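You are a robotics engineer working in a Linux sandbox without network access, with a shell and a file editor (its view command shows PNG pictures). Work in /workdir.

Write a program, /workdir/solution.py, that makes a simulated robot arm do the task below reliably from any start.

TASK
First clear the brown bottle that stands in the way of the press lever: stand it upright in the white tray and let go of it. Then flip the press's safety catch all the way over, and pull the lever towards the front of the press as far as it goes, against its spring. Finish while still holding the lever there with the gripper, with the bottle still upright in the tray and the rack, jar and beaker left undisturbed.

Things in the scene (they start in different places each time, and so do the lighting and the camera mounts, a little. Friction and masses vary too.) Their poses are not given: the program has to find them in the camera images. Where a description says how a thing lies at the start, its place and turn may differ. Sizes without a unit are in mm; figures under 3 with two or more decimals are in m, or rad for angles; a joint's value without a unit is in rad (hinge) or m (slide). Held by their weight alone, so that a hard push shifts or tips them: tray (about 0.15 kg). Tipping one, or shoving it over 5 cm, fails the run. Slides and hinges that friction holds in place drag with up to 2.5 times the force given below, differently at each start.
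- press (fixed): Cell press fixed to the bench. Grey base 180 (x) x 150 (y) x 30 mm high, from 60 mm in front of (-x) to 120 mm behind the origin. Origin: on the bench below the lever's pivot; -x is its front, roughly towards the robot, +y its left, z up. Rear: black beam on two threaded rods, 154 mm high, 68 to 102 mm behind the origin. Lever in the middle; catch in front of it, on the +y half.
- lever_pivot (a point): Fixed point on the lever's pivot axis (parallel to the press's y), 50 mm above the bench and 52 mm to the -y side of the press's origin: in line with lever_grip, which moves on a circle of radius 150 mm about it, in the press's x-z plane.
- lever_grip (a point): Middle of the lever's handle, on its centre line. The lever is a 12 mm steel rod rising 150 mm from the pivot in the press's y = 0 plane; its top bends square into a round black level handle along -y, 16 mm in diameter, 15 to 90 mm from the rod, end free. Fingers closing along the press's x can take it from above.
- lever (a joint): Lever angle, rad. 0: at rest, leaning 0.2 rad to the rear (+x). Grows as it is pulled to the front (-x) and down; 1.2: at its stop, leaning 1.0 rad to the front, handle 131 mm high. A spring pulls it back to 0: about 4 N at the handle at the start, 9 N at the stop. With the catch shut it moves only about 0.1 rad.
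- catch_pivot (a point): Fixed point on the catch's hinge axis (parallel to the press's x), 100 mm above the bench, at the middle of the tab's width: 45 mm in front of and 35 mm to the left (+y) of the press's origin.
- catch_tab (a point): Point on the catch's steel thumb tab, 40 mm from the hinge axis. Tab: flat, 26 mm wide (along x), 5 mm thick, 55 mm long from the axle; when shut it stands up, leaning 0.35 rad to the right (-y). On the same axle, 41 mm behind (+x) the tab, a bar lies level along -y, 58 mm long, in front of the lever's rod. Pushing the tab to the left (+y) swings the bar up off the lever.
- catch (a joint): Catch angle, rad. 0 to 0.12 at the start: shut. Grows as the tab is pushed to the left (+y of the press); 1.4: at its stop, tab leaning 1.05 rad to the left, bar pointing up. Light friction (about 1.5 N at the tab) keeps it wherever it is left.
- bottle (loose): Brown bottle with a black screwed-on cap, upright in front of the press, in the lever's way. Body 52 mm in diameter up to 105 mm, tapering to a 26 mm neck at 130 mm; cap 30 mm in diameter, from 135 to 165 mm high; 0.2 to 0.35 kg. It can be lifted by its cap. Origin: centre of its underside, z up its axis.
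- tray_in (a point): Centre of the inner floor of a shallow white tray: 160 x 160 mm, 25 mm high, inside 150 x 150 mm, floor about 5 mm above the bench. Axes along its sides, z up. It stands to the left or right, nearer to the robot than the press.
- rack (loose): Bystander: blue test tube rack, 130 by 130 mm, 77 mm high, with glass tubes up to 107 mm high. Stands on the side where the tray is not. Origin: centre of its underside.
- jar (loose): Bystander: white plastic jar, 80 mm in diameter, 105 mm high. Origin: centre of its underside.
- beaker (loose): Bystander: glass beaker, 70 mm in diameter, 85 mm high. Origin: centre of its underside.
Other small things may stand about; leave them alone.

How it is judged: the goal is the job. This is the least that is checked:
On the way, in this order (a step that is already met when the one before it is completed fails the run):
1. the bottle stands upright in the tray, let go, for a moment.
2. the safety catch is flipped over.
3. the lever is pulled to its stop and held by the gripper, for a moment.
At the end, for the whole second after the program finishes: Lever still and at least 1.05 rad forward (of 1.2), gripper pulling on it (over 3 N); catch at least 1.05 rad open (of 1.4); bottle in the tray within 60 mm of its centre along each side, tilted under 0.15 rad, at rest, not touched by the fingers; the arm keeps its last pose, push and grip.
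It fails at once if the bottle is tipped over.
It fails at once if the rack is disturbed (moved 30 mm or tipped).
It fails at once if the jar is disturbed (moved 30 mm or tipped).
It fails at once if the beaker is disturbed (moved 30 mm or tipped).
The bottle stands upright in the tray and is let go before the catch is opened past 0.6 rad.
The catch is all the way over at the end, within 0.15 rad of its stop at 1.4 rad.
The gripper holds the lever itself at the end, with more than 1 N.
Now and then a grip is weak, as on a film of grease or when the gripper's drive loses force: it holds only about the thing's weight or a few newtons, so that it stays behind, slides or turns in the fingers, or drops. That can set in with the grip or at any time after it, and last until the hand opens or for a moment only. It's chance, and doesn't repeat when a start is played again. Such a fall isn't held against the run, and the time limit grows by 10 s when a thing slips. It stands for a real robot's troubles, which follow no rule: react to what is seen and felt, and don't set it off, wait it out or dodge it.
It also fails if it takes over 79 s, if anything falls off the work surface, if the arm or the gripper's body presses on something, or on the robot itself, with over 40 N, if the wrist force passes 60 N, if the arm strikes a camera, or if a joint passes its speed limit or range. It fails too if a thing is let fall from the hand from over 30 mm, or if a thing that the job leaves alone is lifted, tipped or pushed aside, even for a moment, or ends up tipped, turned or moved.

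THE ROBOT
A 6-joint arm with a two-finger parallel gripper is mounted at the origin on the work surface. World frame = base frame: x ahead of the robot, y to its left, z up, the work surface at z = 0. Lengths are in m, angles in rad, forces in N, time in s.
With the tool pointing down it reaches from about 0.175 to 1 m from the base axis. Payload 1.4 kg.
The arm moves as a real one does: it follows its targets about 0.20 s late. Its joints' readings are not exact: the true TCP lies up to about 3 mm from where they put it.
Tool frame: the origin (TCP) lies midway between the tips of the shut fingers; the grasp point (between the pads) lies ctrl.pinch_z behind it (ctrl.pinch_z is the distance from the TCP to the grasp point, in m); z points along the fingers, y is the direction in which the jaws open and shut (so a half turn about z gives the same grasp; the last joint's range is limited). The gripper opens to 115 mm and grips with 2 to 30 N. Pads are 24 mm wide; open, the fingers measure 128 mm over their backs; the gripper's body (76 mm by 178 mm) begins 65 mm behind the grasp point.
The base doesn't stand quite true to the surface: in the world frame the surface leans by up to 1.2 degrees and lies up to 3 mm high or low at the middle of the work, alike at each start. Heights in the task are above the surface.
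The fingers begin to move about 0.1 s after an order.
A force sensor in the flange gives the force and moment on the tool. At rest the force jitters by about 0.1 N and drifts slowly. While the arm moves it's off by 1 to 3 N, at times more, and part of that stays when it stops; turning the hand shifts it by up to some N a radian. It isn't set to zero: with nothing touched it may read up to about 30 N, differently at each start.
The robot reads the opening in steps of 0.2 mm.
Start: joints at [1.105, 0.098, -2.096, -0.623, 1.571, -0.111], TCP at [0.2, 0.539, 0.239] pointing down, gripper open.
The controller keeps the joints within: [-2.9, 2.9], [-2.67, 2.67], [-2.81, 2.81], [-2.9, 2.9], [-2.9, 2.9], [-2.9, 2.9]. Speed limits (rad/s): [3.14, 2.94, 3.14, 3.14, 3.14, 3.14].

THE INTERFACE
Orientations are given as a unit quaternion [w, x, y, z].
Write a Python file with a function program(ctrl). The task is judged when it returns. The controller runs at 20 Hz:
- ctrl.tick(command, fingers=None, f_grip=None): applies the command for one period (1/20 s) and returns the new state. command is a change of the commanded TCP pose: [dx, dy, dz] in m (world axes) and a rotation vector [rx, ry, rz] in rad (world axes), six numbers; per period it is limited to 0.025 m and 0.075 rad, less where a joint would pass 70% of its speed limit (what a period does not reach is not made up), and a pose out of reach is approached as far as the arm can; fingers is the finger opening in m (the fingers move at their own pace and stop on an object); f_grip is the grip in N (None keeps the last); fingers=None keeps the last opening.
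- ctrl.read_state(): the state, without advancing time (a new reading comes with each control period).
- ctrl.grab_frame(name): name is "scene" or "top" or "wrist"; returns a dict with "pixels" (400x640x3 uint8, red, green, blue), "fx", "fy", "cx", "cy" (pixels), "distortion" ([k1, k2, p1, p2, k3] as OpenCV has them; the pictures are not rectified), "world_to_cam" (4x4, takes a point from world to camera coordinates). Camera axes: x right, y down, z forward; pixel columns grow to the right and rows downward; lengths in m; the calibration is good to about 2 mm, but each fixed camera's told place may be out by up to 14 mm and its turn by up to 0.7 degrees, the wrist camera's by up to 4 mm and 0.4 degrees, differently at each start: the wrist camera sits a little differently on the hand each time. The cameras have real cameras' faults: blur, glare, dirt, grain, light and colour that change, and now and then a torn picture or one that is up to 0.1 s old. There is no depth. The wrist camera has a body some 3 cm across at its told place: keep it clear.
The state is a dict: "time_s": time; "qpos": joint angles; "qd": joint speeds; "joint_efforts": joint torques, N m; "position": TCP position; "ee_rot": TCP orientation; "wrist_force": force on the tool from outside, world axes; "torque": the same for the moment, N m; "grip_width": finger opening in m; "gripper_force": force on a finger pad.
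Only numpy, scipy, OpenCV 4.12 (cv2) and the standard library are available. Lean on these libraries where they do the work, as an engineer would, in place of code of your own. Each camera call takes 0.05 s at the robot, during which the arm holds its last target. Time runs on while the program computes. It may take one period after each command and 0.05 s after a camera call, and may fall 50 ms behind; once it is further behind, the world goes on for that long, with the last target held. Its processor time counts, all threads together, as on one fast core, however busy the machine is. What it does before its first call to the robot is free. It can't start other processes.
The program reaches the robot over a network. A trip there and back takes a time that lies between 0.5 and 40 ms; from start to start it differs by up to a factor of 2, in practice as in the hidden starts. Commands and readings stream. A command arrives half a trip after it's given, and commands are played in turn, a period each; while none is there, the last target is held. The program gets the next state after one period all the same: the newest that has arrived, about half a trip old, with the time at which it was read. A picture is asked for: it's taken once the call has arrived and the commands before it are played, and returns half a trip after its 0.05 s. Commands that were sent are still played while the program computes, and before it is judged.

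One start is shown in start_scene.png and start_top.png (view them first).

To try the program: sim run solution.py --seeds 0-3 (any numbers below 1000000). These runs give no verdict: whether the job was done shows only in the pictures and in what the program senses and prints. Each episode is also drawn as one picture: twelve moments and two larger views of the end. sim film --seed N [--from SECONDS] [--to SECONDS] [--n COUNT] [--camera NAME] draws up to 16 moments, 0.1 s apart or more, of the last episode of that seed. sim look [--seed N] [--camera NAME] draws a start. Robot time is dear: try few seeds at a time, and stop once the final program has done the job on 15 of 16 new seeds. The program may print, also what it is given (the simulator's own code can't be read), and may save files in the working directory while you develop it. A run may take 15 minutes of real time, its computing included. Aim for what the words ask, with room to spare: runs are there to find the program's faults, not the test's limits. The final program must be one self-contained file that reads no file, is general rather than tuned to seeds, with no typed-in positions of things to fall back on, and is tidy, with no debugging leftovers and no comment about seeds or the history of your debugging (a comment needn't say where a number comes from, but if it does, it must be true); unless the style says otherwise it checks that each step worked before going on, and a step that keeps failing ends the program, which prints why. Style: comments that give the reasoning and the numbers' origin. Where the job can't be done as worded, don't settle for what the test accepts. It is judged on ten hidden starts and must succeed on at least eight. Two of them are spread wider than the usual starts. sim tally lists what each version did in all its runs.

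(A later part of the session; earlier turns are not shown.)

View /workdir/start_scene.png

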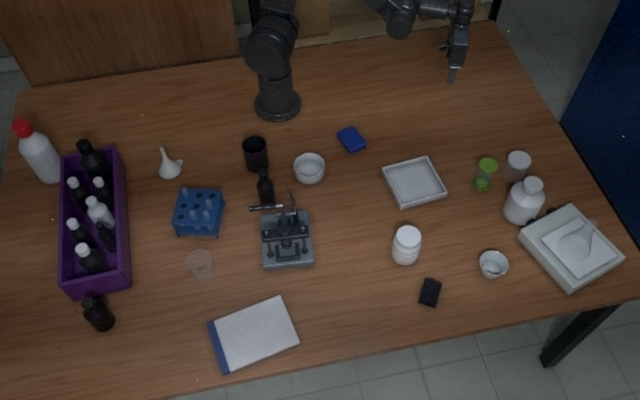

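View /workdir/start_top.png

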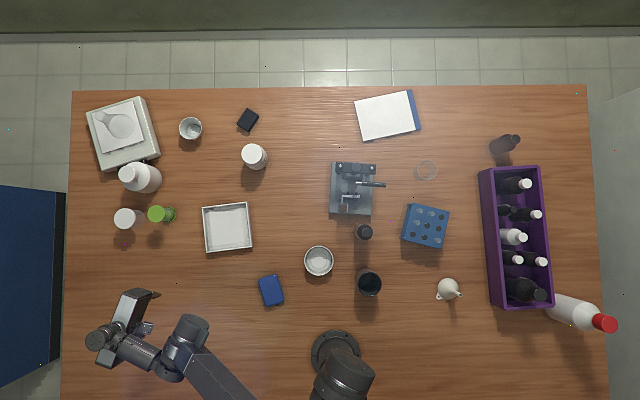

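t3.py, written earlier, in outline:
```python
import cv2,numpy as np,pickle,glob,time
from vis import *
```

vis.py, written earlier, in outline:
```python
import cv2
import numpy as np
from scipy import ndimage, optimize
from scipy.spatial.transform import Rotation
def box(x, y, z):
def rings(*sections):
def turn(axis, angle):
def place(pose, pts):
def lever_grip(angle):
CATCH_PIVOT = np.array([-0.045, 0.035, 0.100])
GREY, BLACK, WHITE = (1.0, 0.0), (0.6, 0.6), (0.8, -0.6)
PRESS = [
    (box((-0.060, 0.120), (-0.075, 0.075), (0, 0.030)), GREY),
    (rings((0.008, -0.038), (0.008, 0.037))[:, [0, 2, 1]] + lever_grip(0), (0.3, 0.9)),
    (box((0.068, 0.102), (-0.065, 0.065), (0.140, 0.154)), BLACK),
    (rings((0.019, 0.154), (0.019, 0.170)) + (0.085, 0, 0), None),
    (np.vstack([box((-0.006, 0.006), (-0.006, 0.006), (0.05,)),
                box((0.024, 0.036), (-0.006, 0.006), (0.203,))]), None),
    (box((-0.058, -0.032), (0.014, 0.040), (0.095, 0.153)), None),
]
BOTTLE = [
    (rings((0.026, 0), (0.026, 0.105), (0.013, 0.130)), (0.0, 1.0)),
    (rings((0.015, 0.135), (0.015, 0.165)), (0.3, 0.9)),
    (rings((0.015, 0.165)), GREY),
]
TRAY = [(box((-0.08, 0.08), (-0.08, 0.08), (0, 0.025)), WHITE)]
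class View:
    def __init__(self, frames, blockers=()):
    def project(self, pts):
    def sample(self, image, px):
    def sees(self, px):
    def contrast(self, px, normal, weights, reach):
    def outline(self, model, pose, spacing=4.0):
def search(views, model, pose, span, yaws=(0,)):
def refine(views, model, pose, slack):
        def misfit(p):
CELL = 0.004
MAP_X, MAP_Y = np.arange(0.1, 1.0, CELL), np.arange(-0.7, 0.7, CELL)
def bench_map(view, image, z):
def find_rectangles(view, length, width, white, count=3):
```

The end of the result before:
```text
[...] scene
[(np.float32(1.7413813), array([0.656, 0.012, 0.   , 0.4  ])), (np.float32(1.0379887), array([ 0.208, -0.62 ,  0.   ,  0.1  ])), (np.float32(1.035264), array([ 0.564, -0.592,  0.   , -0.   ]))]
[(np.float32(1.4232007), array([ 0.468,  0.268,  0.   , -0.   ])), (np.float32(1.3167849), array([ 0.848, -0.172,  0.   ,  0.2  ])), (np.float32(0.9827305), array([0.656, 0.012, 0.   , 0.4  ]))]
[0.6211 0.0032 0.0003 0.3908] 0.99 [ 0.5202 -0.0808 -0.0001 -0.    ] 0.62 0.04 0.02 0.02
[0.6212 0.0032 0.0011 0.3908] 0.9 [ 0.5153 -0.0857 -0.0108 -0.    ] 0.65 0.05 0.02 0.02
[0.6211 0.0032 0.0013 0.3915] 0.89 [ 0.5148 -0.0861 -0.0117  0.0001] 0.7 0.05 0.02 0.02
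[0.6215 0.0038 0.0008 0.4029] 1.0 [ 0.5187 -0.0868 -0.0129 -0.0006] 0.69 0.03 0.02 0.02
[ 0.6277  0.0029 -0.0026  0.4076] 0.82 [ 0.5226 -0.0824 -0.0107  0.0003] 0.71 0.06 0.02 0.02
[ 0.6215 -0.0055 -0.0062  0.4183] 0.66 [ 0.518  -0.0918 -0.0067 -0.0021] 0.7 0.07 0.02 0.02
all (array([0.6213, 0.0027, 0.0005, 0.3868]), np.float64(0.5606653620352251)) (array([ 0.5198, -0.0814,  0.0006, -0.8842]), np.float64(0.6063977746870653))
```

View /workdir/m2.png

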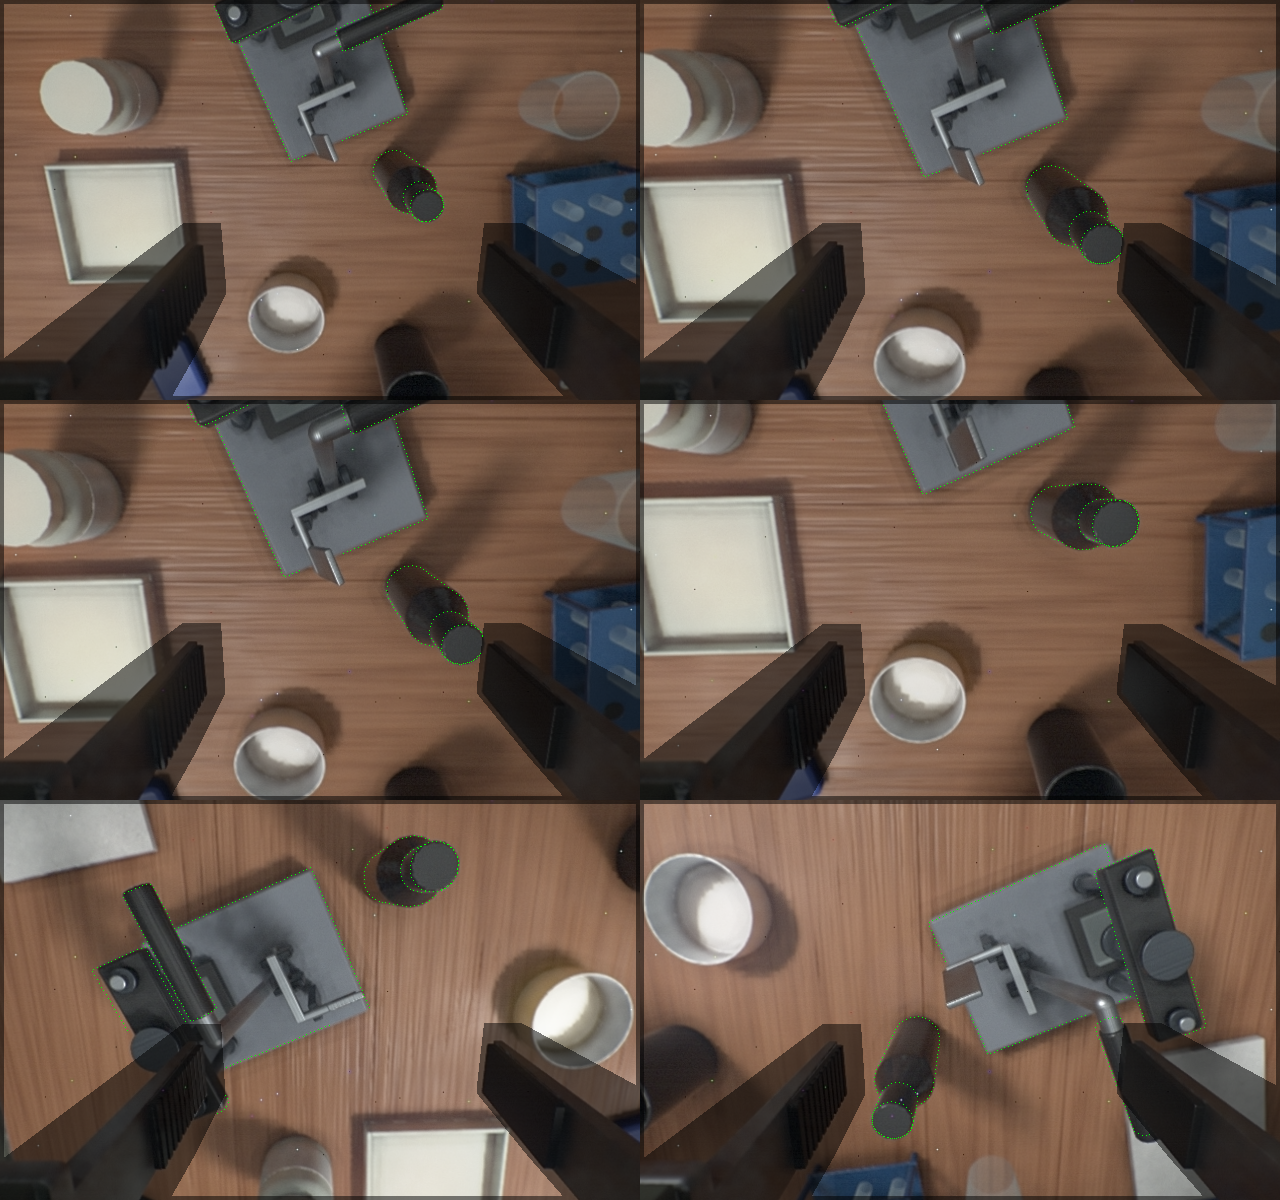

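```bash
cd /workdir; cat > t4.py <<'E'
from t3 import *
def pl(p,pts): return (Rotation.from_rotvec([p[4],p[5],0])*turn('z',p[3])).apply(pts)+p[:3]
import vis; vis.place=pl
for k,fn in enumerate(sorted(glob.glob('data/p1_*'))):
  o,l=pickle.load(open(fn,'rb'))
  V=[View([f],finger_blockers(f['state']['position'],Rotation.from_quat(np.roll(f['state']['ee_rot'],-1)),.115)) for f in o if f['name']=='wrist']
  for f in o:
    if f['name']=='wrist':
      s=f['state'];T=np.eye(4);T[:3,:3]=Rotation.from_quat(np.roll(s['ee_rot'],-1)).as_matrix();T[:3,3]=s['position']; print((np.linalg.inv(T)@np.linalg.inv(f['world_to_cam']))[:3,3],end='')
  print()
  Ks=[v.P[:,:3]@np.linalg.inv(v.T[:3,:3]) for v in V]
  g=np.r_[[[.638,.022,0,-.097],[.677,.024,0,.14],[.622,.002,0,.395]][k],0,0,np.zeros(6)]
  for sel in ([0,1,3,4,5],[0,4],[0,5]):
   x=g.copy()
   def setc(x):
    D=np.eye(4);D[:3,:3]=Rotation.from_rotvec(x[9:]).as_matrix();D[:3,3]=x[6:9]
    for v,K in zip(V,Ks): v.P=K@(D@v.T)[:3]
   for reach in (14,10,8,5,3,3):
    setc(x);along=np.arange(-reach,reach+.1,.5);found=[]
    for i in sel:
      view=V[i];pts,n,w=view.outline(PRESS,x[:6]);px=view.project(pl(x,pts))
      st=view.contrast(px+along[:,None,None]*n,n,w,1.5);c=st.max(0)>.1;e=px+along[st.argmax(0),None]*n
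      found.append((view,pts[c],n[c],e[c]))
    def mis(x):
      setc(x);return np.concatenate([((v.project(pl(x,a))-e)*n).sum(1) for v,a,n,e in found])
    def res(x):
      r=mis(x);f=reach/3; return np.r_[np.sign(r)*f*np.sqrt(np.log1p((r/f)**2))/3,(x-g)/np.r_[.05,.05,.005,.5,.02,.02,[.002]*3,[.004]*3]]
    x=optimize.least_squares(res,x,x_scale=.001).x
   print(k,sel,x,np.mean(abs(mis(x))<1).round(2))
E
python3 t4.py
```

```text
[ 0.0679 -0.0135 -0.1487][ 0.068  -0.0134 -0.1489][ 0.068  -0.0134 -0.1488][ 0.0681 -0.0134 -0.1485][ 0.068  -0.0133 -0.1487][ 0.068  -0.0134 -0.1487]
0 [0, 1, 3, 4, 5] [ 0.6394  0.0218  0.0024 -0.0905  0.0074 -0.002   0.0005  0.0014 -0.
 -0.0007 -0.0027  0.0002] 0.72
0 [0, 4] [ 0.6387  0.0225 -0.0017 -0.0875  0.0109  0.0023 -0.0001  0.0015  0.0007
 -0.0004 -0.0008  0.    ] 0.62
0 [0, 5] [ 0.6392  0.0223  0.0023 -0.09    0.0103 -0.0002  0.      0.0018  0.0001
 -0.0009 -0.0014 -0.0004] 0.78
[ 0.0679 -0.0135 -0.1487][ 0.068  -0.0134 -0.1489][ 0.068  -0.0134 -0.1488][ 0.068  -0.0134 -0.1486][ 0.068  -0.0134 -0.1487][ 0.068  -0.0134 -0.1487]
1 [0, 1, 3, 4, 5] [ 0.6783  0.0247  0.0013  0.1456 -0.0001  0.0024 -0.0002  0.0032  0.0006
 -0.0022  0.0028  0.002 ] 0.61
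1 [0, 4] [ 0.6763  0.026  -0.0021  0.1464 -0.0062  0.0309  0.0009  0.0014  0.0007
 -0.0016  0.0033  0.0008] 0.76
1 [0, 5] [ 0.6797  0.0251  0.0006  0.1435  0.007  -0.0073  0.0011  0.0026  0.0006
 -0.0041  0.0014  0.0001] 0.71
[ 0.0678 -0.0136 -0.1488][ 0.068  -0.0134 -0.1489][ 0.068  -0.0134 -0.1488][ 0.0681 -0.0134 -0.1486][ 0.068  -0.0133 -0.1487][ 0.068  -0.0134 -0.1487]
2 [0, 1, 3, 4, 5] [ 0.6246  0.0002  0.0018  0.3988  0.0075 -0.0034 -0.0019  0.0023  0.0003
 -0.0018 -0.0038 -0.0012] 0.77
2 [0, 4] [ 0.6247  0.0001  0.0003  0.4019  0.0037 -0.0019 -0.0014  0.0028  0.0007
 -0.0008 -0.0041 -0.0004] 0.63
2 [0, 5] [ 0.6246  0.      0.0018  0.3988  0.0081 -0.0039 -0.0019  0.0016  0.0001
 -0.0031 -0.0037 -0.0006] 0.83
```

```bash
cd /workdir; cat > solution.py <<'E'
"""Clear the bottle into the tray, flip the press's catch, then pull and hold its lever.

The fixed cameras give rough places. The wrist camera gives exact ones, by fitting outlines of
the shapes in the task description to its pictures. Contacts are found with the wrist force.
Lengths are in m; sizes come from the task description unless a comment says otherwise.
"""
import cv2
import numpy as np
from scipy import ndimage, optimize
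from scipy.spatial.transform import Rotation

cv2.setNumThreads(1)  # the processor time of all threads counts against the robot's clock

DT = 0.05
UP = np.array([0.0, 0.0, 1.0])
OPEN = 0.115


class Failed(Exception):
    """A step kept failing; the message says which and why."""


# ----------------------------------------------------------------------------- shapes
# A pose is (x, y, z, yaw, lean about x, lean about y): the bench may lean in the world frame.

def box(x, y, z):
    """All combinations of the given coordinates, such as the corners of a box."""
    return np.stack(np.meshgrid(x, y, z, indexing="ij"), -1).reshape(-1, 3).astype(float)


def rings(*sections):
    """Points on level circles about the z axis, one circle per (radius, height)."""
    a = np.linspace(0, 2 * np.pi, 24, endpoint=False)
    return np.vstack([np.c_[r * np.cos(a), r * np.sin(a), np.full(a.size, z)] for r, z in sections])


def axes(pose):
    return Rotation.from_euler("zxy", pose[3:])


def place(pose, pts):
    """World coordinates of points given in a thing's own frame."""
    return axes(pose).apply(pts) + pose[:3]


def local(pose, pts):
    """The inverse of place."""
    return axes(pose).inv().apply(pts - pose[:3])


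def on_bench(press, xy, yaw=0.0, height=0.0):
    """Pose of a thing at xy, `height` above the plane that the press stands on."""
    normal = axes(press).apply(UP)
    z = press[2] - normal[:2] @ (xy[:2] - press[:2]) / normal[2]
    return np.r_[xy[:2], z + height, yaw, press[4:]]


LEVER_PIVOT = np.array([0.0, -0.052, 0.050])
LEVER_RADIUS, LEVER_LEAN, LEVER_STOP = 0.150, 0.2, 1.2
CATCH_PIVOT = np.array([-0.045, 0.035, 0.100])
CATCH_LEAN, CATCH_STOP = 0.35, 1.4
BOTTLE_HEIGHT, TRAY_FLOOR = 0.165, 0.005


def lever_axes(angle):
    """Unit vectors along the lever's rod and along the handle's travel, in the press's frame."""
    s, c = np.sin(angle - LEVER_LEAN), np.cos(angle - LEVER_LEAN)
    return np.array([-s, 0, c]), np.array([-c, 0, -s])


def lever_grip(angle):
    return LEVER_PIVOT + LEVER_RADIUS * lever_axes(angle)[0]


# A model is a list of convex parts, rearmost first as seen from above. Each has the contrast
# expected across its outline, as weights on being (less red, darker) than its surroundings.
# A part with no contrast only hides the outlines of those before it.
GREY, BLACK, WHITE = (1.0, 0.0), (0.5, 0.8), (0.8, -0.6)
PRESS = [
    (box((-0.060, 0.120), (-0.075, 0.075), (0, 0.030)), GREY),  # base
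    (box((-0.058, -0.032), (0.014, 0.040), (0.095, 0.153)), None),  # catch tab
    # The beam's length and the knob on it were measured in wrist pictures, its depth is a guess.
    (box((0.068, 0.102), (-0.065, 0.065), (0.140, 0.154)), BLACK),
    (rings((0.019, 0.154), (0.019, 0.170)) + (0.085, 0, 0), None),
    (rings((0.008, -0.038), (0.008, 0.037))[:, [0, 2, 1]] + lever_grip(0), BLACK),  # handle
    (np.vstack([box((-0.006, 0.006), (-0.006, 0.006), (0.050,)),
                box((0.024, 0.036), (-0.006, 0.006), (0.203,))]), None),  # rod
]
BOTTLE = [
    (rings((0.026, 0), (0.026, 0.105), (0.013, 0.130)), (0.0, 1.0)),
    (rings((0.015, 0.135), (0.015, BOTTLE_HEIGHT)), BLACK),
]
TRAY = [(box((-0.08, 0.08), (-0.08, 0.08), (0, 0.025)), WHITE)]


# ----------------------------------------------------------------------------- vision

class View:
    """The undistorted median of a few frames from a camera at rest, as two feature maps.

    `red` is log(R/B), scaled so that the wooden bench is near 1 and grey things are near 0,
    whatever the shadows. `light` is the brightness relative to the bench, with the bench at 0.
    `blockers` are convex point sets that hide part of the picture."""

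    def __init__(self, frames, blockers=()):
        f = frames[-1]
        self.K = np.array([[f["fx"], 0, f["cx"]], [0, f["fy"], f["cy"]], [0, 0, 1]])
        self.told = np.asarray(f["world_to_cam"], float)[:3]
        self.correct(np.zeros(6))
        a, b, c = (g["pixels"] for g in frames)
        median = np.maximum(np.minimum(a, b), np.minimum(np.maximum(a, b), c))
        rgb = cv2.undistort(median, self.K, np.asarray(f["distortion"], float)).astype(np.float32)
        usable = np.ones(rgb.shape[:2], np.uint8)
        for pts in blockers:
            cv2.fillConvexPoly(usable, cv2.convexHull(self.project(pts).astype(np.int32)), 0)
        self.usable = cv2.erode(usable, np.ones((9, 9)), borderValue=0)
        rgb = cv2.GaussianBlur(rgb, (0, 0), 0.8) + 10  # the offset tames noise in the dark
        red, light = np.log(rgb[..., 0] / rgb[..., 2]), rgb.mean(2)
        middle = np.s_[100:300:2, 130:510:2]  # mostly bench, for each of the cameras
        self.red = red / max(np.percentile(red[middle], 70), 0.25)
        self.light = light / np.median(light[middle]) - 1

    def correct(self, mount):
        """Apply a correction (shift, rotation vector; camera axes) to the camera's told pose."""
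        pose = Rotation.from_rotvec(mount[3:]).as_matrix() @ self.told
        pose[:, 3] += mount[:3]
        self.P = self.K @ pose

    def project(self, pts):
        q = pts @ self.P[:, :3].T + self.P[:, 3]
        return q[..., :2] / q[..., 2:]

    @staticmethod
    def sample(image, px):
        return ndimage.map_coordinates(image, [px[..., 1], px[..., 0]], order=1, mode="nearest")

    def sees(self, px):
        return self.sample(self.usable, px) > 0

    def contrast(self, px, normals, weights, reach):
        """Step in the features from `reach` pixels inside an outline to as far outside it."""
        outer, inner = px + reach * normals, px - reach * normals
        return sum(w * (self.sample(m, outer) - self.sample(m, inner))
                   for w, m in zip(weights.T, (self.red, self.light)))

    def outline(self, model, pose, spacing=4.0):
        """A model's visible outline: points in its own frame, outward image normals, weights."""
        hulls = []
        for verts, _ in model:
            px = self.project(place(pose, verts)).astype(np.float32)
            order = cv2.convexHull(px, returnPoints=False).ravel()
            hulls.append((verts[order], px[order]))
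        pts, normals, weights = [], [], []
        for i, ((verts, px), (_, weight)) in enumerate(zip(hulls, model)):
            if weight is None:
                continue
            verts, px = np.vstack([verts, verts[:1]]), np.vstack([px, px[:1]])
            edges = np.diff(px, axis=0)
            run = np.r_[0, np.cumsum(np.linalg.norm(edges, axis=1))]
            s = np.arange(spacing / 2, run[-1], spacing)
            p = np.column_stack([np.interp(s, run, c) for c in verts.T])
            n = edges[np.searchsorted(run, s) - 1][:, ::-1] * (1, -1)
            q = self.project(place(pose, p))
            keep = self.sees(q)
            for _, front in hulls[i + 1:]:
                keep &= [cv2.pointPolygonTest(front, a, True) < -2 for a in q.tolist()]
            pts.append(p[keep])
            normals.append(n[keep] / np.linalg.norm(n[keep], axis=1, keepdims=True))
            weights.append(np.tile(weight, (keep.sum(), 1)))
        return np.vstack(pts), np.vstack(normals), np.vstack(weights)

    def match(self, model, pose, reach):
        """Pair outline points with the best edge within `reach` pixels along their normals."""
        pts, normals, weights = self.outline(model, pose)
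        px = self.project(place(pose, pts))
        along = np.arange(-reach, reach + 0.1, 0.5)
        step = self.contrast(px + along[:, None, None] * normals, normals, weights, 1.5)
        edges = px + along[step.argmax(0), None] * normals
        clear = step.max(0) > 0.08
        return pts[clear], normals[clear], edges[clear], len(pts)


def search(views, model, pose, span, yaws=(0.0,), step=0.005):
    """The pose on a level grid within +-span of a guess with most contrast along its outline."""
    offsets = np.arange(-span, span + 1e-6, step)
    shifts = box(offsets, offsets, (0,))
    best_score, best = -np.inf, pose
    for yaw in yaws:
        turned = pose + (0, 0, 0, yaw, 0, 0)
        score = np.zeros(len(shifts))
        for view in views:
            pts, normals, weights = view.outline(model, turned, spacing=8.0)
            px = view.project(place(turned, pts) + shifts[:, None])
            contrast = np.clip(view.contrast(px, normals, weights, 5.0), -0.6, 0.6)
            score += (contrast * view.sees(px)).sum(1) / max(len(pts), 20)
        if score.max() > best_score:
            best_score, best = score.max(), turned + np.r_[shifts[score.argmax()], 0, 0, 0]
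    return best


def refine(views, model, pose, slack, fit_mount=False):
    """Snap a model's outline to the nearest edges. `slack` is the guess's likely error.

    Returns the pose, the share of the visible outline that lies on a clear edge, and the
    correction of the wrist camera's mount. That is fitted only on request: it takes views with
    the hand turned differently to tell it from a shift of the thing itself."""
    if fit_mount:
        slack = np.r_[slack, [0.002] * 3, [0.004] * 3]  # half the stated 4 mm and 0.4 degrees
    slack = np.asarray(slack, float)
    guess = np.r_[pose, np.zeros(len(slack) - 6)]
    x = guess
    for reach in (12, 8, 5, 3, 3):
        pairs = [view.match(model, x[:6], reach) for view in views]
        if sum(len(pair[0]) for pair in pairs) < 15:
            return pose, 0.0, np.zeros(6)

        def misfit(x):
            errors = []
            for view, (pts, normals, edges, _) in zip(views, pairs):
                if fit_mount:
                    view.correct(x[6:])
                errors.append(((view.project(place(x[:6], pts)) - edges) * normals).sum(1))
            return np.concatenate(errors)

        def residuals(u):
            # Stray edges are discounted but the guess isn't. Neighbouring outline points err
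            # together, so each counts for a third.
            scale = reach / 3
            return np.r_[scale * np.arctan(misfit(guess + u * slack) / scale) / 3, u]

        x = guess + slack * optimize.least_squares(residuals, (x - guess) / slack, max_nfev=8).x
    share = np.sum(np.abs(misfit(x)) < 2.0) / sum(pair[3] for pair in pairs)
    return x[:6], share, x[6:]


CELL = 0.005
MAP_X, MAP_Y = np.arange(0.1, 1.0, CELL), np.arange(-0.7, 0.7, CELL)  # the arm's reach


def bench_map(view, image):
    """A feature map on a level grid (rows: x, columns: y), as high as the tray's rim."""
    return view.sample(image, view.project(box(MAP_X, MAP_Y, (0.025,)))).reshape(len(MAP_X), -1)


def find_rectangle(view, length, width, white, allowed):
    """Centre and yaw of the likeliest white or dark rectangle with bench on all four sides."""
    red, light = bench_map(view, view.red), bench_map(view, view.light)
    plain = np.clip(1 - red, 0, 1)
    blue = np.clip(-red - 0.25, 0, 1)
    fill = 0.5 * plain + np.clip(light, -0.3, 0.35) * (1 if white else -1) - 2 * blue
    u, v = np.meshgrid(*[np.arange(-26, 27) * CELL] * 2, indexing="ij")
    yaws = np.arange(-0.8, 0.81, 0.1)
    scores = []
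    for yaw in yaws:
        a, b = u * np.cos(yaw) + v * np.sin(yaw), v * np.cos(yaw) - u * np.sin(yaw)
        in_a, in_b = np.abs(a) < length / 2, np.abs(b) < width / 2
        sides = []
        for beyond, band in ((a - length / 2, in_b), (-a - length / 2, in_b),
                             (b - width / 2, in_a), (-b - width / 2, in_a)):
            kernel = band * (np.abs(beyond) < 0.02) * -np.tanh(beyond / CELL)
            sides.append(cv2.filter2D(plain, -1, kernel / kernel[kernel > 0].sum()))
        inside = cv2.filter2D(fill, -1, (in_a & in_b) / np.sum(in_a & in_b))
        scores.append(np.min(sides, 0) + np.mean(sides, 0) + inside)
    scores = np.where(allowed, scores, -np.inf)
    k, i, j = np.unravel_index(scores.argmax(), scores.shape)
    return np.array([MAP_X[i], MAP_Y[j], 0, yaws[k], 0, 0])


# ----------------------------------------------------------------------------- arm

def hand_down(yaw):
    """Fingers down, with the camera's side of the hand towards `yaw`; the jaws open across it."""
    return Rotation.from_euler("xz", (np.pi, yaw))


class Arm:
    """Keeps track of the commanded pose, since the controller only takes changes of it."""

    def __init__(self, ctrl):
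        self.ctrl = ctrl
        self.state = ctrl.read_state()
        self.target, self.rot = self.position.copy(), self.measured_rot
        self.zero = np.zeros(3)
        self.mount = np.zeros(6)

    @property
    def position(self):
        return np.asarray(self.state["position"])

    @property
    def measured_rot(self):
        return Rotation.from_quat(np.roll(self.state["ee_rot"], -1))

    @property
    def force(self):
        return self.state["wrist_force"] - self.zero

    @property
    def width(self):
        return self.state["grip_width"]

    def step(self, target=None, rot=None, fingers=None, grip=None):
        target = self.target if target is None else np.array(target, float)
        rot = self.rot if rot is None else rot
        command = np.r_[target - self.target, (rot * self.rot.inv()).as_rotvec()]
        self.state = self.ctrl.tick(command, fingers=fingers, f_grip=grip)
        self.target, self.rot = target, rot

    def wait(self, seconds):
        for _ in range(round(seconds / DT)):
            self.step()

    def settle(self):
        """Wait out the arm's 0.2 s lag, until it stands still."""
        self.wait(0.25)
        for _ in range(12):
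            if np.abs(self.state["qd"]).max() < 0.01:
                break
            self.step()

    def tare(self):
        readings = []
        for _ in range(4):
            self.step()
            readings.append(self.state["wrist_force"])
        self.zero = np.mean(readings, axis=0)

    def follow(self, path, seconds, rot=None, fingers=None, stop=None):
        """Run path(0..1) with a smooth start and end. Returns False if stop() cut it short."""
        start = self.rot
        swing = np.zeros(3) if rot is None else (rot * start.inv()).as_rotvec()
        count = max(int(np.ceil(seconds / DT)), 4)
        for s in (1 - np.cos(np.pi * np.arange(1, count + 1) / count)) / 2:
            self.step(path(s), Rotation.from_rotvec(s * swing) * start, fingers)
            if stop is not None and stop():
                return False
        return True

    def move(self, target, rot=None, speed=0.35, fingers=None, stop=None):
        """A straight move with the given peak speed, within the controller's limits per period."""
        start = self.target
        distance = np.linalg.norm(target - start)
        angle = 0.0 if rot is None else (rot * self.rot.inv()).magnitude()
        seconds = max(np.pi / 2 * max(distance / speed, angle / 1.3), 2 * np.sqrt(distance))
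        return self.follow(lambda s: start + s * (target - start), seconds, rot, fingers, stop)

    def rise(self, z, speed=0.35):
        if self.target[2] < z:
            self.move(np.r_[self.target[:2], z], speed=speed)

    def descend(self, target, speed=0.12):
        """Go down to a place that should be free. If the hand meets something, go back up."""
        start = self.target
        self.tare()

        def blocked():
            return np.linalg.norm(self.force) > 8.0  # the reading is off by 3 N or so in motion

        if self.move(target, speed=speed, stop=blocked):
            self.settle()
            if not blocked():
                return True
        self.step(self.target + np.clip(self.position - self.target, -0.014, 0.014))
        self.move(start)
        return False

    def fingers(self, opening, grip=None):
        """Order an opening and wait until the fingers have reached it or stopped on something."""
        self.step(fingers=opening, grip=grip)
        self.wait(0.2)
        still = 0
        for _ in range(50):
            before = self.width
            self.step()
            still = still + 1 if abs(self.width - before) < 0.0003 else 0
            if still >= 3:
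                break

    def view(self, name, blockers=()):
        return View([self.ctrl.grab_frame(name) for _ in range(3)], blockers)

    def look(self):
        """A wrist view with the fingers masked out, taken once the arm is at rest."""
        self.settle()
        blockers = []
        for side in (-1, 1):
            y = side * self.width / 2
            finger = np.vstack([box((-0.013, 0.013), (y - side * 0.001, y + side * 0.009), (-0.04, 0.001)),
                                box((-0.014, 0.016), (y, y + side * 0.018), (-0.085,))])
            blockers.append(self.measured_rot.apply(finger) + self.position)
        view = self.view("wrist", blockers)
        view.correct(self.mount)
        return view


# ----------------------------------------------------------------------------- finding things

SURVEY_Z = 0.33  # TCP height at which the wrist camera takes in the whole press and the bottle
CLEAR_Z = 0.24  # TCP height that clears the lever, the tallest thing near the work, by 35 mm
GOOD_FIT = 0.4  # least share of an outline that must lie on edges


def find_press(arm, overviews):
    """The press's pose and the wrist views of it. Also calibrates the wrist camera's mount."""
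    x, y = np.meshgrid(MAP_X, MAP_Y, indexing="ij")
    workable = (np.hypot(x, y) > 0.35) & (np.hypot(x, y) < 0.95) & (np.abs(y) < x)
    for overview in overviews:
        press = find_rectangle(overview, 0.180, 0.150, False, workable)
        press[:3] = place(press, (-0.030, 0, 0))  # from the base's centre to the origin
        views = []
        for spot, yaw in (((0.0, 0.0), np.pi / 2), ((-0.035, -0.03), 0.0)):
            arm.move(place(press, (*spot, SURVEY_Z)), hand_down(press[3] + yaw))
            views.append(arm.look())
            if len(views) == 1:
                press = search(views, PRESS, press, 0.045, np.arange(-0.2, 0.21, 0.05))
        press = search(views, PRESS, press, 0.01, (-0.04, -0.02, 0, 0.02, 0.04), step=0.0025)
        press, share, mount = refine(views, PRESS, press, (0.02, 0.02, 0.003, 0.2, 0.008, 0.008), True)
        print(f"press at {press.round(4)}, fit {share:.2f}, camera mount {mount.round(4)}")
        if share > GOOD_FIT:
            arm.mount = mount
            return press, views
    raise Failed("the press was not found")


def fit_tray(view, guess, span):
    tray = search([view], TRAY, guess, span, np.arange(-0.15, 0.16, 0.05))
    return refine([view], TRAY, tray, (0.02, 0.02, 0.001, 0.2, 1e-4, 1e-4))[:2]


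def find_tray(arm, overviews, press):
    """The tray's pose, with its origin on the bench."""
    x, y = np.meshgrid(MAP_X, MAP_Y, indexing="ij")
    nearer = (x < press[0] + 0.03) & (np.hypot(x, y) > 0.2) & (np.hypot(x, y) < 0.85)
    for overview in overviews:
        rough = find_rectangle(overview, 0.160, 0.160, True, nearer)
        arm.move(np.r_[rough[:2], SURVEY_Z] - arm.rot.apply((0.02, 0, 0)))
        tray, share = fit_tray(arm.look(), on_bench(press, rough, rough[3]), 0.045)
        print(f"tray at {tray[:4].round(4)}, fit {share:.2f}")
        if share > GOOD_FIT:
            return tray
    raise Failed("the tray was not found")


def off_centre(tray, point):
    """Distance from the tray's centre along whichever of its sides that is larger."""
    return np.abs(local(tray, point[:3])[:2]).max()


def fit_bottle(views, guess, span):
    step = 0.005 if span > 0.03 else 0.002
    bottle = search(views, BOTTLE, guess, span, step=step)
    return refine(views, BOTTLE, bottle, (0.02, 0.02, 0.0005, 1e-4, 1e-4, 1e-4))[:2]


def find_bottle(arm, press, tray, guess):
    """The pose of the bottle, standing near `guess`: from close by, failing that from higher up."""
    for height, span in ((0.21, 0.02), (0.30, 0.09), (0.26, 0.05)):
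        guess = on_bench(press, guess, height=TRAY_FLOOR * (off_centre(tray, guess) < 0.075))
        arm.rise(height)
        arm.move(np.r_[guess[:2], height], fingers=OPEN)
        bottle, share = fit_bottle([arm.look()], guess, span)
        print(f"bottle at {bottle[:3].round(4)}, fit {share:.2f}")
        if share > GOOD_FIT:
            return bottle
    raise Failed("no upright bottle was found where it should be")


# ----------------------------------------------------------------------------- the bottle

CAP_DEPTH = 0.026  # of the fingertips below the top of the 30 mm cap
LIFT = 0.048  # clears the 25 mm rim, yet is low enough for a bottle that slips to stay upright
HIGH_LIFT = 0.170  # clears all that may stand on the way, up to the catch's tab


def plan_carry(overview, press, tray, bottle):
    """A curve of xy points from the bottle to the tray's centre, and how high to lift for it."""
    seen = refine([overview], TRAY, search([overview], TRAY, tray, 0.04),
                  (0.02, 0.02, 1e-4, 0.05, 1e-4, 1e-4))[0]
    error = seen[:2] - tray[:2]  # of the fixed camera, against the wrist camera
    red = cv2.GaussianBlur(bench_map(overview, overview.red), (0, 0), 1.0)
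    wood = cv2.morphologyEx(red, cv2.MORPH_CLOSE, np.ones((45, 45)))  # follows the glare
    cells = box(MAP_X - error[0], MAP_Y - error[1], (0,))
    taken = (red < 0.65 * wood).ravel()
    taken &= np.abs(local(tray, cells)[:, :2]).max(1) > 0.105
    taken &= np.linalg.norm(cells[:, :2] - bottle[:2], axis=1) > 0.055
    base = np.abs(local(press, cells)[:, :2] - (0.030, 0)) - (0.090, 0.075)
    taken = (taken & (base.max(1) > 0.02)) | (base.max(1) < 0)
    room = ndimage.distance_transform_edt(~taken.reshape(red.shape)) * CELL

    start, end = bottle[:2], tray[:2]
    across = np.array([[0, -1], [1, 0]]) @ (end - start) / np.linalg.norm(end - start)
    s = np.linspace(0, 1, 40)[:, None]
    options = []
    for along, aside, _ in box((0.1, 0.3, 0.5, 0.7), np.arange(-0.16, 0.161, 0.02), (0,)):
        bend = start + along * (end - start) + aside * across
        curve = (1 - s) ** 2 * start + 2 * s * (1 - s) * bend + s ** 2 * end
        index = (curve + error - (MAP_X[0], MAP_Y[0])) / CELL
        gaps = ndimage.map_coordinates(room, index.T, order=1, mode="nearest")
        length = np.linalg.norm(np.diff(curve, axis=0), axis=1).sum()
        options.append((length + np.clip(0.065 - gaps, 0, None).sum() * 0.5, gaps.min(), curve))
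    roomy = [option for option in options if option[1] > 0.038]  # the bottle's radius + 12 mm
    if not roomy:
        return start + s * (end - start), HIGH_LIFT
    return min(roomy, key=lambda option: option[0])[2], LIFT


def holds_cap(arm):
    return 0.025 < arm.width < 0.034


def set_down(arm, z):
    """Lower the bottle until something takes its weight; z is the TCP height expected then."""
    arm.settle()
    arm.tare()

    def landed():
        return arm.force[2] > 5.0 or not holds_cap(arm)  # it weighs up to 3.5 N

    if arm.move(np.r_[arm.target[:2], z + 0.010], speed=0.06, stop=landed):
        while not landed() and arm.target[2] > z - 0.010:
            arm.step(arm.target - 0.012 * DT * UP)
    arm.step(np.r_[arm.target[:2], min(arm.position[2], arm.target[2] + 0.02)])
    arm.settle()


def carry_bottle(arm, overview, press, tray, bottle):
    """One try at taking the bottle to the tray. It ends with the hand open near the bottle."""
    curve, lift = plan_carry(overview, press, tray, bottle)
    grasp = place(bottle, (0, 0, BOTTLE_HEIGHT - CAP_DEPTH))
    arm.move(np.r_[grasp[:2], 0.195], fingers=0.070)
    if not arm.descend(grasp):
        print("the hand met something on its way down to the cap")
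        return
    arm.fingers(0.0, grip=25)
    if not holds_cap(arm):
        print(f"the fingers closed to {arm.width * 1000:.0f} mm, not on the cap")
    else:
        def slipped():
            return not holds_cap(arm)

        floor = place(tray, (0, 0, TRAY_FLOOR + BOTTLE_HEIGHT - CAP_DEPTH))[2]
        heights = np.linspace(grasp[2], floor - TRAY_FLOOR, len(curve)) + lift
        route = np.c_[curve + grasp[:2] - bottle[:2], heights]
        run = np.r_[0, np.cumsum(np.linalg.norm(np.diff(route, axis=0), axis=1))]

        def path(s):
            return np.array([np.interp(s * run[-1], run, c) for c in route.T])

        if (arm.move(route[0], speed=0.12, stop=slipped)
                and arm.follow(path, np.pi / 2 * run[-1] / 0.18, stop=slipped)):
            set_down(arm, floor)
        else:
            print("the bottle slipped")
    arm.fingers(0.080)


def clear_bottle(arm, overview, press, tray, guess):
    for attempt in range(5):
        bottle = find_bottle(arm, press, tray, guess)
        if off_centre(tray, bottle) < 0.045:  # at 49 mm it would touch the tray's wall
            print("the bottle stands in the tray")
            return
        if attempt < 4:
            carry_bottle(arm, overview, press, tray, bottle)
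            guess = arm.position
    raise Failed("the bottle could not be put in the tray")


# ----------------------------------------------------------------------------- the catch

TAB_RADIUS = 0.040  # where the fingertip presses, 15 mm short of the tab's end
TAB_GAP = np.array([0.0025, 0.0065])  # half the tab's thickness; a finger's thickness


def catch_push(angle):
    """TCP place at which the shut fingers' back edge rests on the tab, and the way it pushes."""
    s, c = np.sin(angle - CATCH_LEAN), np.cos(angle - CATCH_LEAN)
    along, normal = np.array([0, s, c]), np.array([0, c, -s])
    return CATCH_PIVOT + TAB_RADIUS * along - TAB_GAP[0] * normal - (0, TAB_GAP[1], 0), normal


def flip_catch(arm, press):
    """Sweep the shut fingertips along the tab's arc until they feel its stop."""
    for _ in range(3):
        # The shut tab's end leans out to y = 14 mm: come down 12 mm clear of it.
        beside = place(press, (CATCH_PIVOT[0], -0.005, 0.138))
        arm.rise(CLEAR_Z)
        arm.move(np.r_[beside[:2], CLEAR_Z], hand_down(press[3]), fingers=0.0)
        arm.move(beside + 0.04 * UP)
        arm.settle()
        if not arm.descend(beside, speed=0.08):
            print("the hand met something on its way down to the catch")
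            continue
        arm.tare()
        angle, push = CATCH_LEAN, 0.0
        arm.move(place(press, catch_push(angle)[0]), speed=0.06)
        while angle < CATCH_STOP + 0.35 and push < 9.0:  # its friction takes up to 3.75 N
            angle += DT * (0.9 if angle < CATCH_STOP - 0.2 else 0.25)
            point, normal = catch_push(angle)
            arm.step(place(press, point))
            push = -arm.force @ axes(press).apply(normal)
        _, y, z = local(press, arm.position) + (0, TAB_GAP[1], 0) - CATCH_PIVOT
        reached = CATCH_LEAN + np.arctan2(y, z) + np.arcsin(TAB_GAP[0] / np.hypot(y, z))
        print(f"catch pushed to {reached:.2f} rad, against {push:.1f} N")
        arm.move(arm.target - 0.02 * axes(press).apply(normal))
        if push >= 9.0 and reached > CATCH_STOP - 0.2:
            return
    raise Failed("the catch did not reach its stop")


# ----------------------------------------------------------------------------- the lever

HANDLE_DEPTH = 0.018  # of the fingertips below the handle's centre; they clear the beam's nuts


def holds_handle(arm):
    return 0.012 < arm.width < 0.020


def grasp_lever(arm, press):
    grasp = place(press, lever_grip(0)) - HANDLE_DEPTH * UP
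    arm.rise(CLEAR_Z)
    arm.move(np.r_[grasp[:2], CLEAR_Z], hand_down(press[3] + np.pi / 2), fingers=0.044)
    arm.settle()
    if not arm.descend(grasp, speed=0.1):
        print("the hand met something on its way down to the handle")
        return False
    arm.tare()
    arm.fingers(0.0, grip=30)
    if not holds_handle(arm):
        print(f"the fingers closed to {arm.width * 1000:.0f} mm, not on the handle")
    return holds_handle(arm)


class LeverPull:
    """Leads the gripped handle along its arc, and yields to forces across the arc."""

    def __init__(self, arm, press):
        self.arm, self.press = arm, press
        self.angle = 0.0
        self.offset = arm.target - place(press, lever_grip(0))
        self.pull = 0.0

    @property
    def reached(self):
        """The lever's angle, as the hand's measured place gives it."""
        x, _, z = local(self.press, self.arm.position + HANDLE_DEPTH * UP) - LEVER_PIVOT
        return LEVER_LEAN + np.arctan2(-x, z)

    def advance(self, rate):
        travel = axes(self.press).apply(lever_axes(self.reached)[1])
        self.pull = -self.arm.force @ travel
        across = self.arm.force + self.pull * travel
        size = np.linalg.norm(across)
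        if size > 4.0:  # less than that may be the sensor's own error
            self.offset += across / size * min(size - 4.0, 15.0) * 0.001 * DT
        self.angle += rate * DT
        self.arm.step(place(self.press, lever_grip(self.angle)) + self.offset)

    def to_stop(self):
        rate = 0.0
        while holds_handle(self.arm) and self.pull < 18.0 and self.angle < LEVER_STOP + 0.12:
            rate = min(rate + 0.06, np.clip(2.0 * (LEVER_STOP - self.angle), 0.07, 0.5))
            self.advance(rate)

    def held(self, seconds):
        for _ in range(round(seconds / DT)):
            self.advance(0.0)
            if not (holds_handle(self.arm) and self.pull > 6.0 and self.reached > LEVER_STOP - 0.08):
                return False
        return True

    def to_rest(self):
        while self.angle > 0:
            self.advance(-0.6)


def pull_lever(arm, press):
    for _ in range(3):
        if grasp_lever(arm, press):
            lever = LeverPull(arm, press)
            lever.to_stop()
            held = lever.held(1.0)
            print(f"lever at {lever.reached:.2f} rad, pulled with {lever.pull:.1f} N")
            if held:
                return
            lever.to_rest()
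        arm.fingers(0.044)
    raise Failed("the lever could not be held at its stop")


def program(ctrl):
    arm = Arm(ctrl)
    try:
        overviews = [arm.view("top"), arm.view("scene")]
        arm.rise(SURVEY_Z)
        press, views = find_press(arm, overviews)
        bottle, _ = fit_bottle(views, on_bench(press, place(press, (-0.14, -0.02, 0))), 0.08)
        tray = find_tray(arm, overviews, press)
        clear_bottle(arm, overviews[0], press, tray, bottle)
        flip_catch(arm, press)
        pull_lever(arm, press)
        print("done: holding the lever at its stop")
    except Failed as reason:
        print(f"giving up: {reason}")
E
cat > rec_tail.py <<'E'

_program=program
def program(ctrl):
    import pickle,time,builtins,traceback
    L=dict(ticks=[],frames=[],msgs=[]); last=[0]
    class C:
        pinch_z=ctrl.pinch_z
        def read_state(s): return ctrl.read_state()
        def tick(s,c,fingers=None,f_grip=None):
            st=ctrl.tick(c,fingers=fingers,f_grip=f_grip); L['ticks'].append((np.array(c),fingers,f_grip,st)); last[0]=st['time_s']; return st
        def grab_frame(s,n):
            f=ctrl.grab_frame(n); L['frames'].append((n,len(L['ticks']),f)); return f
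    def pr(m): L['msgs'].append((last[0],m)); builtins.print(f'{last[0]:5.1f}',m)
    globals()['print']=pr
    try: _program(C())
    except Exception: builtins.print(traceback.format_exc())
    finally:
        n='data/r_%d.pkl'%(time.time_ns()//1000%10**10); builtins.print(n); pickle.dump(L,open(n,'wb'))
E
cat > run.sh <<'E'
cat solution.py rec_tail.py > dev.py; sim run dev.py --seeds $1
E
sh run.sh 1
```

```text
seed 1: ran (48.28 s, 0.62 s of it while the program computed)
  peaks (forces smoothed over 0.04 s; joint_speed as a share of its limit): {'wrist_N': 35.27, 'joint_speed': 0.43}
  printed:
      7.3 press at [ 0.6246 -0.      0.0007  0.3976  0.0023 -0.0063], fit 0.83, camera mount [-0.0023  0.0022  0.0002 -0.0021 -0.0023 -0.0002]
     10.0 tray at [0.4555 0.2676 0.0008 0.0224], fit 1.00
     12.4 bottle at [ 5.237e-01 -8.440e-02 -2.000e-04], fit 0.52
     15.5 the bottle slipped
     17.2 bottle at [ 5.225e-01 -8.300e-02 -2.000e-04], fit 0.53
     28.2 bottle at [0.4546 0.2673 0.0052], fit 0.60
     28.2 the bottle stands in the tray
     35.5 catch pushed to 1.35 rad, against 10.2 N
     47.0 lever at 1.21 rad, pulled with 27.7 N
     47.0 done: holding the lever at its stop
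    data/r_4481634494.pkl
seed 1 drawn, picture: /workdir/pics/film_5_1.png
1 run
```

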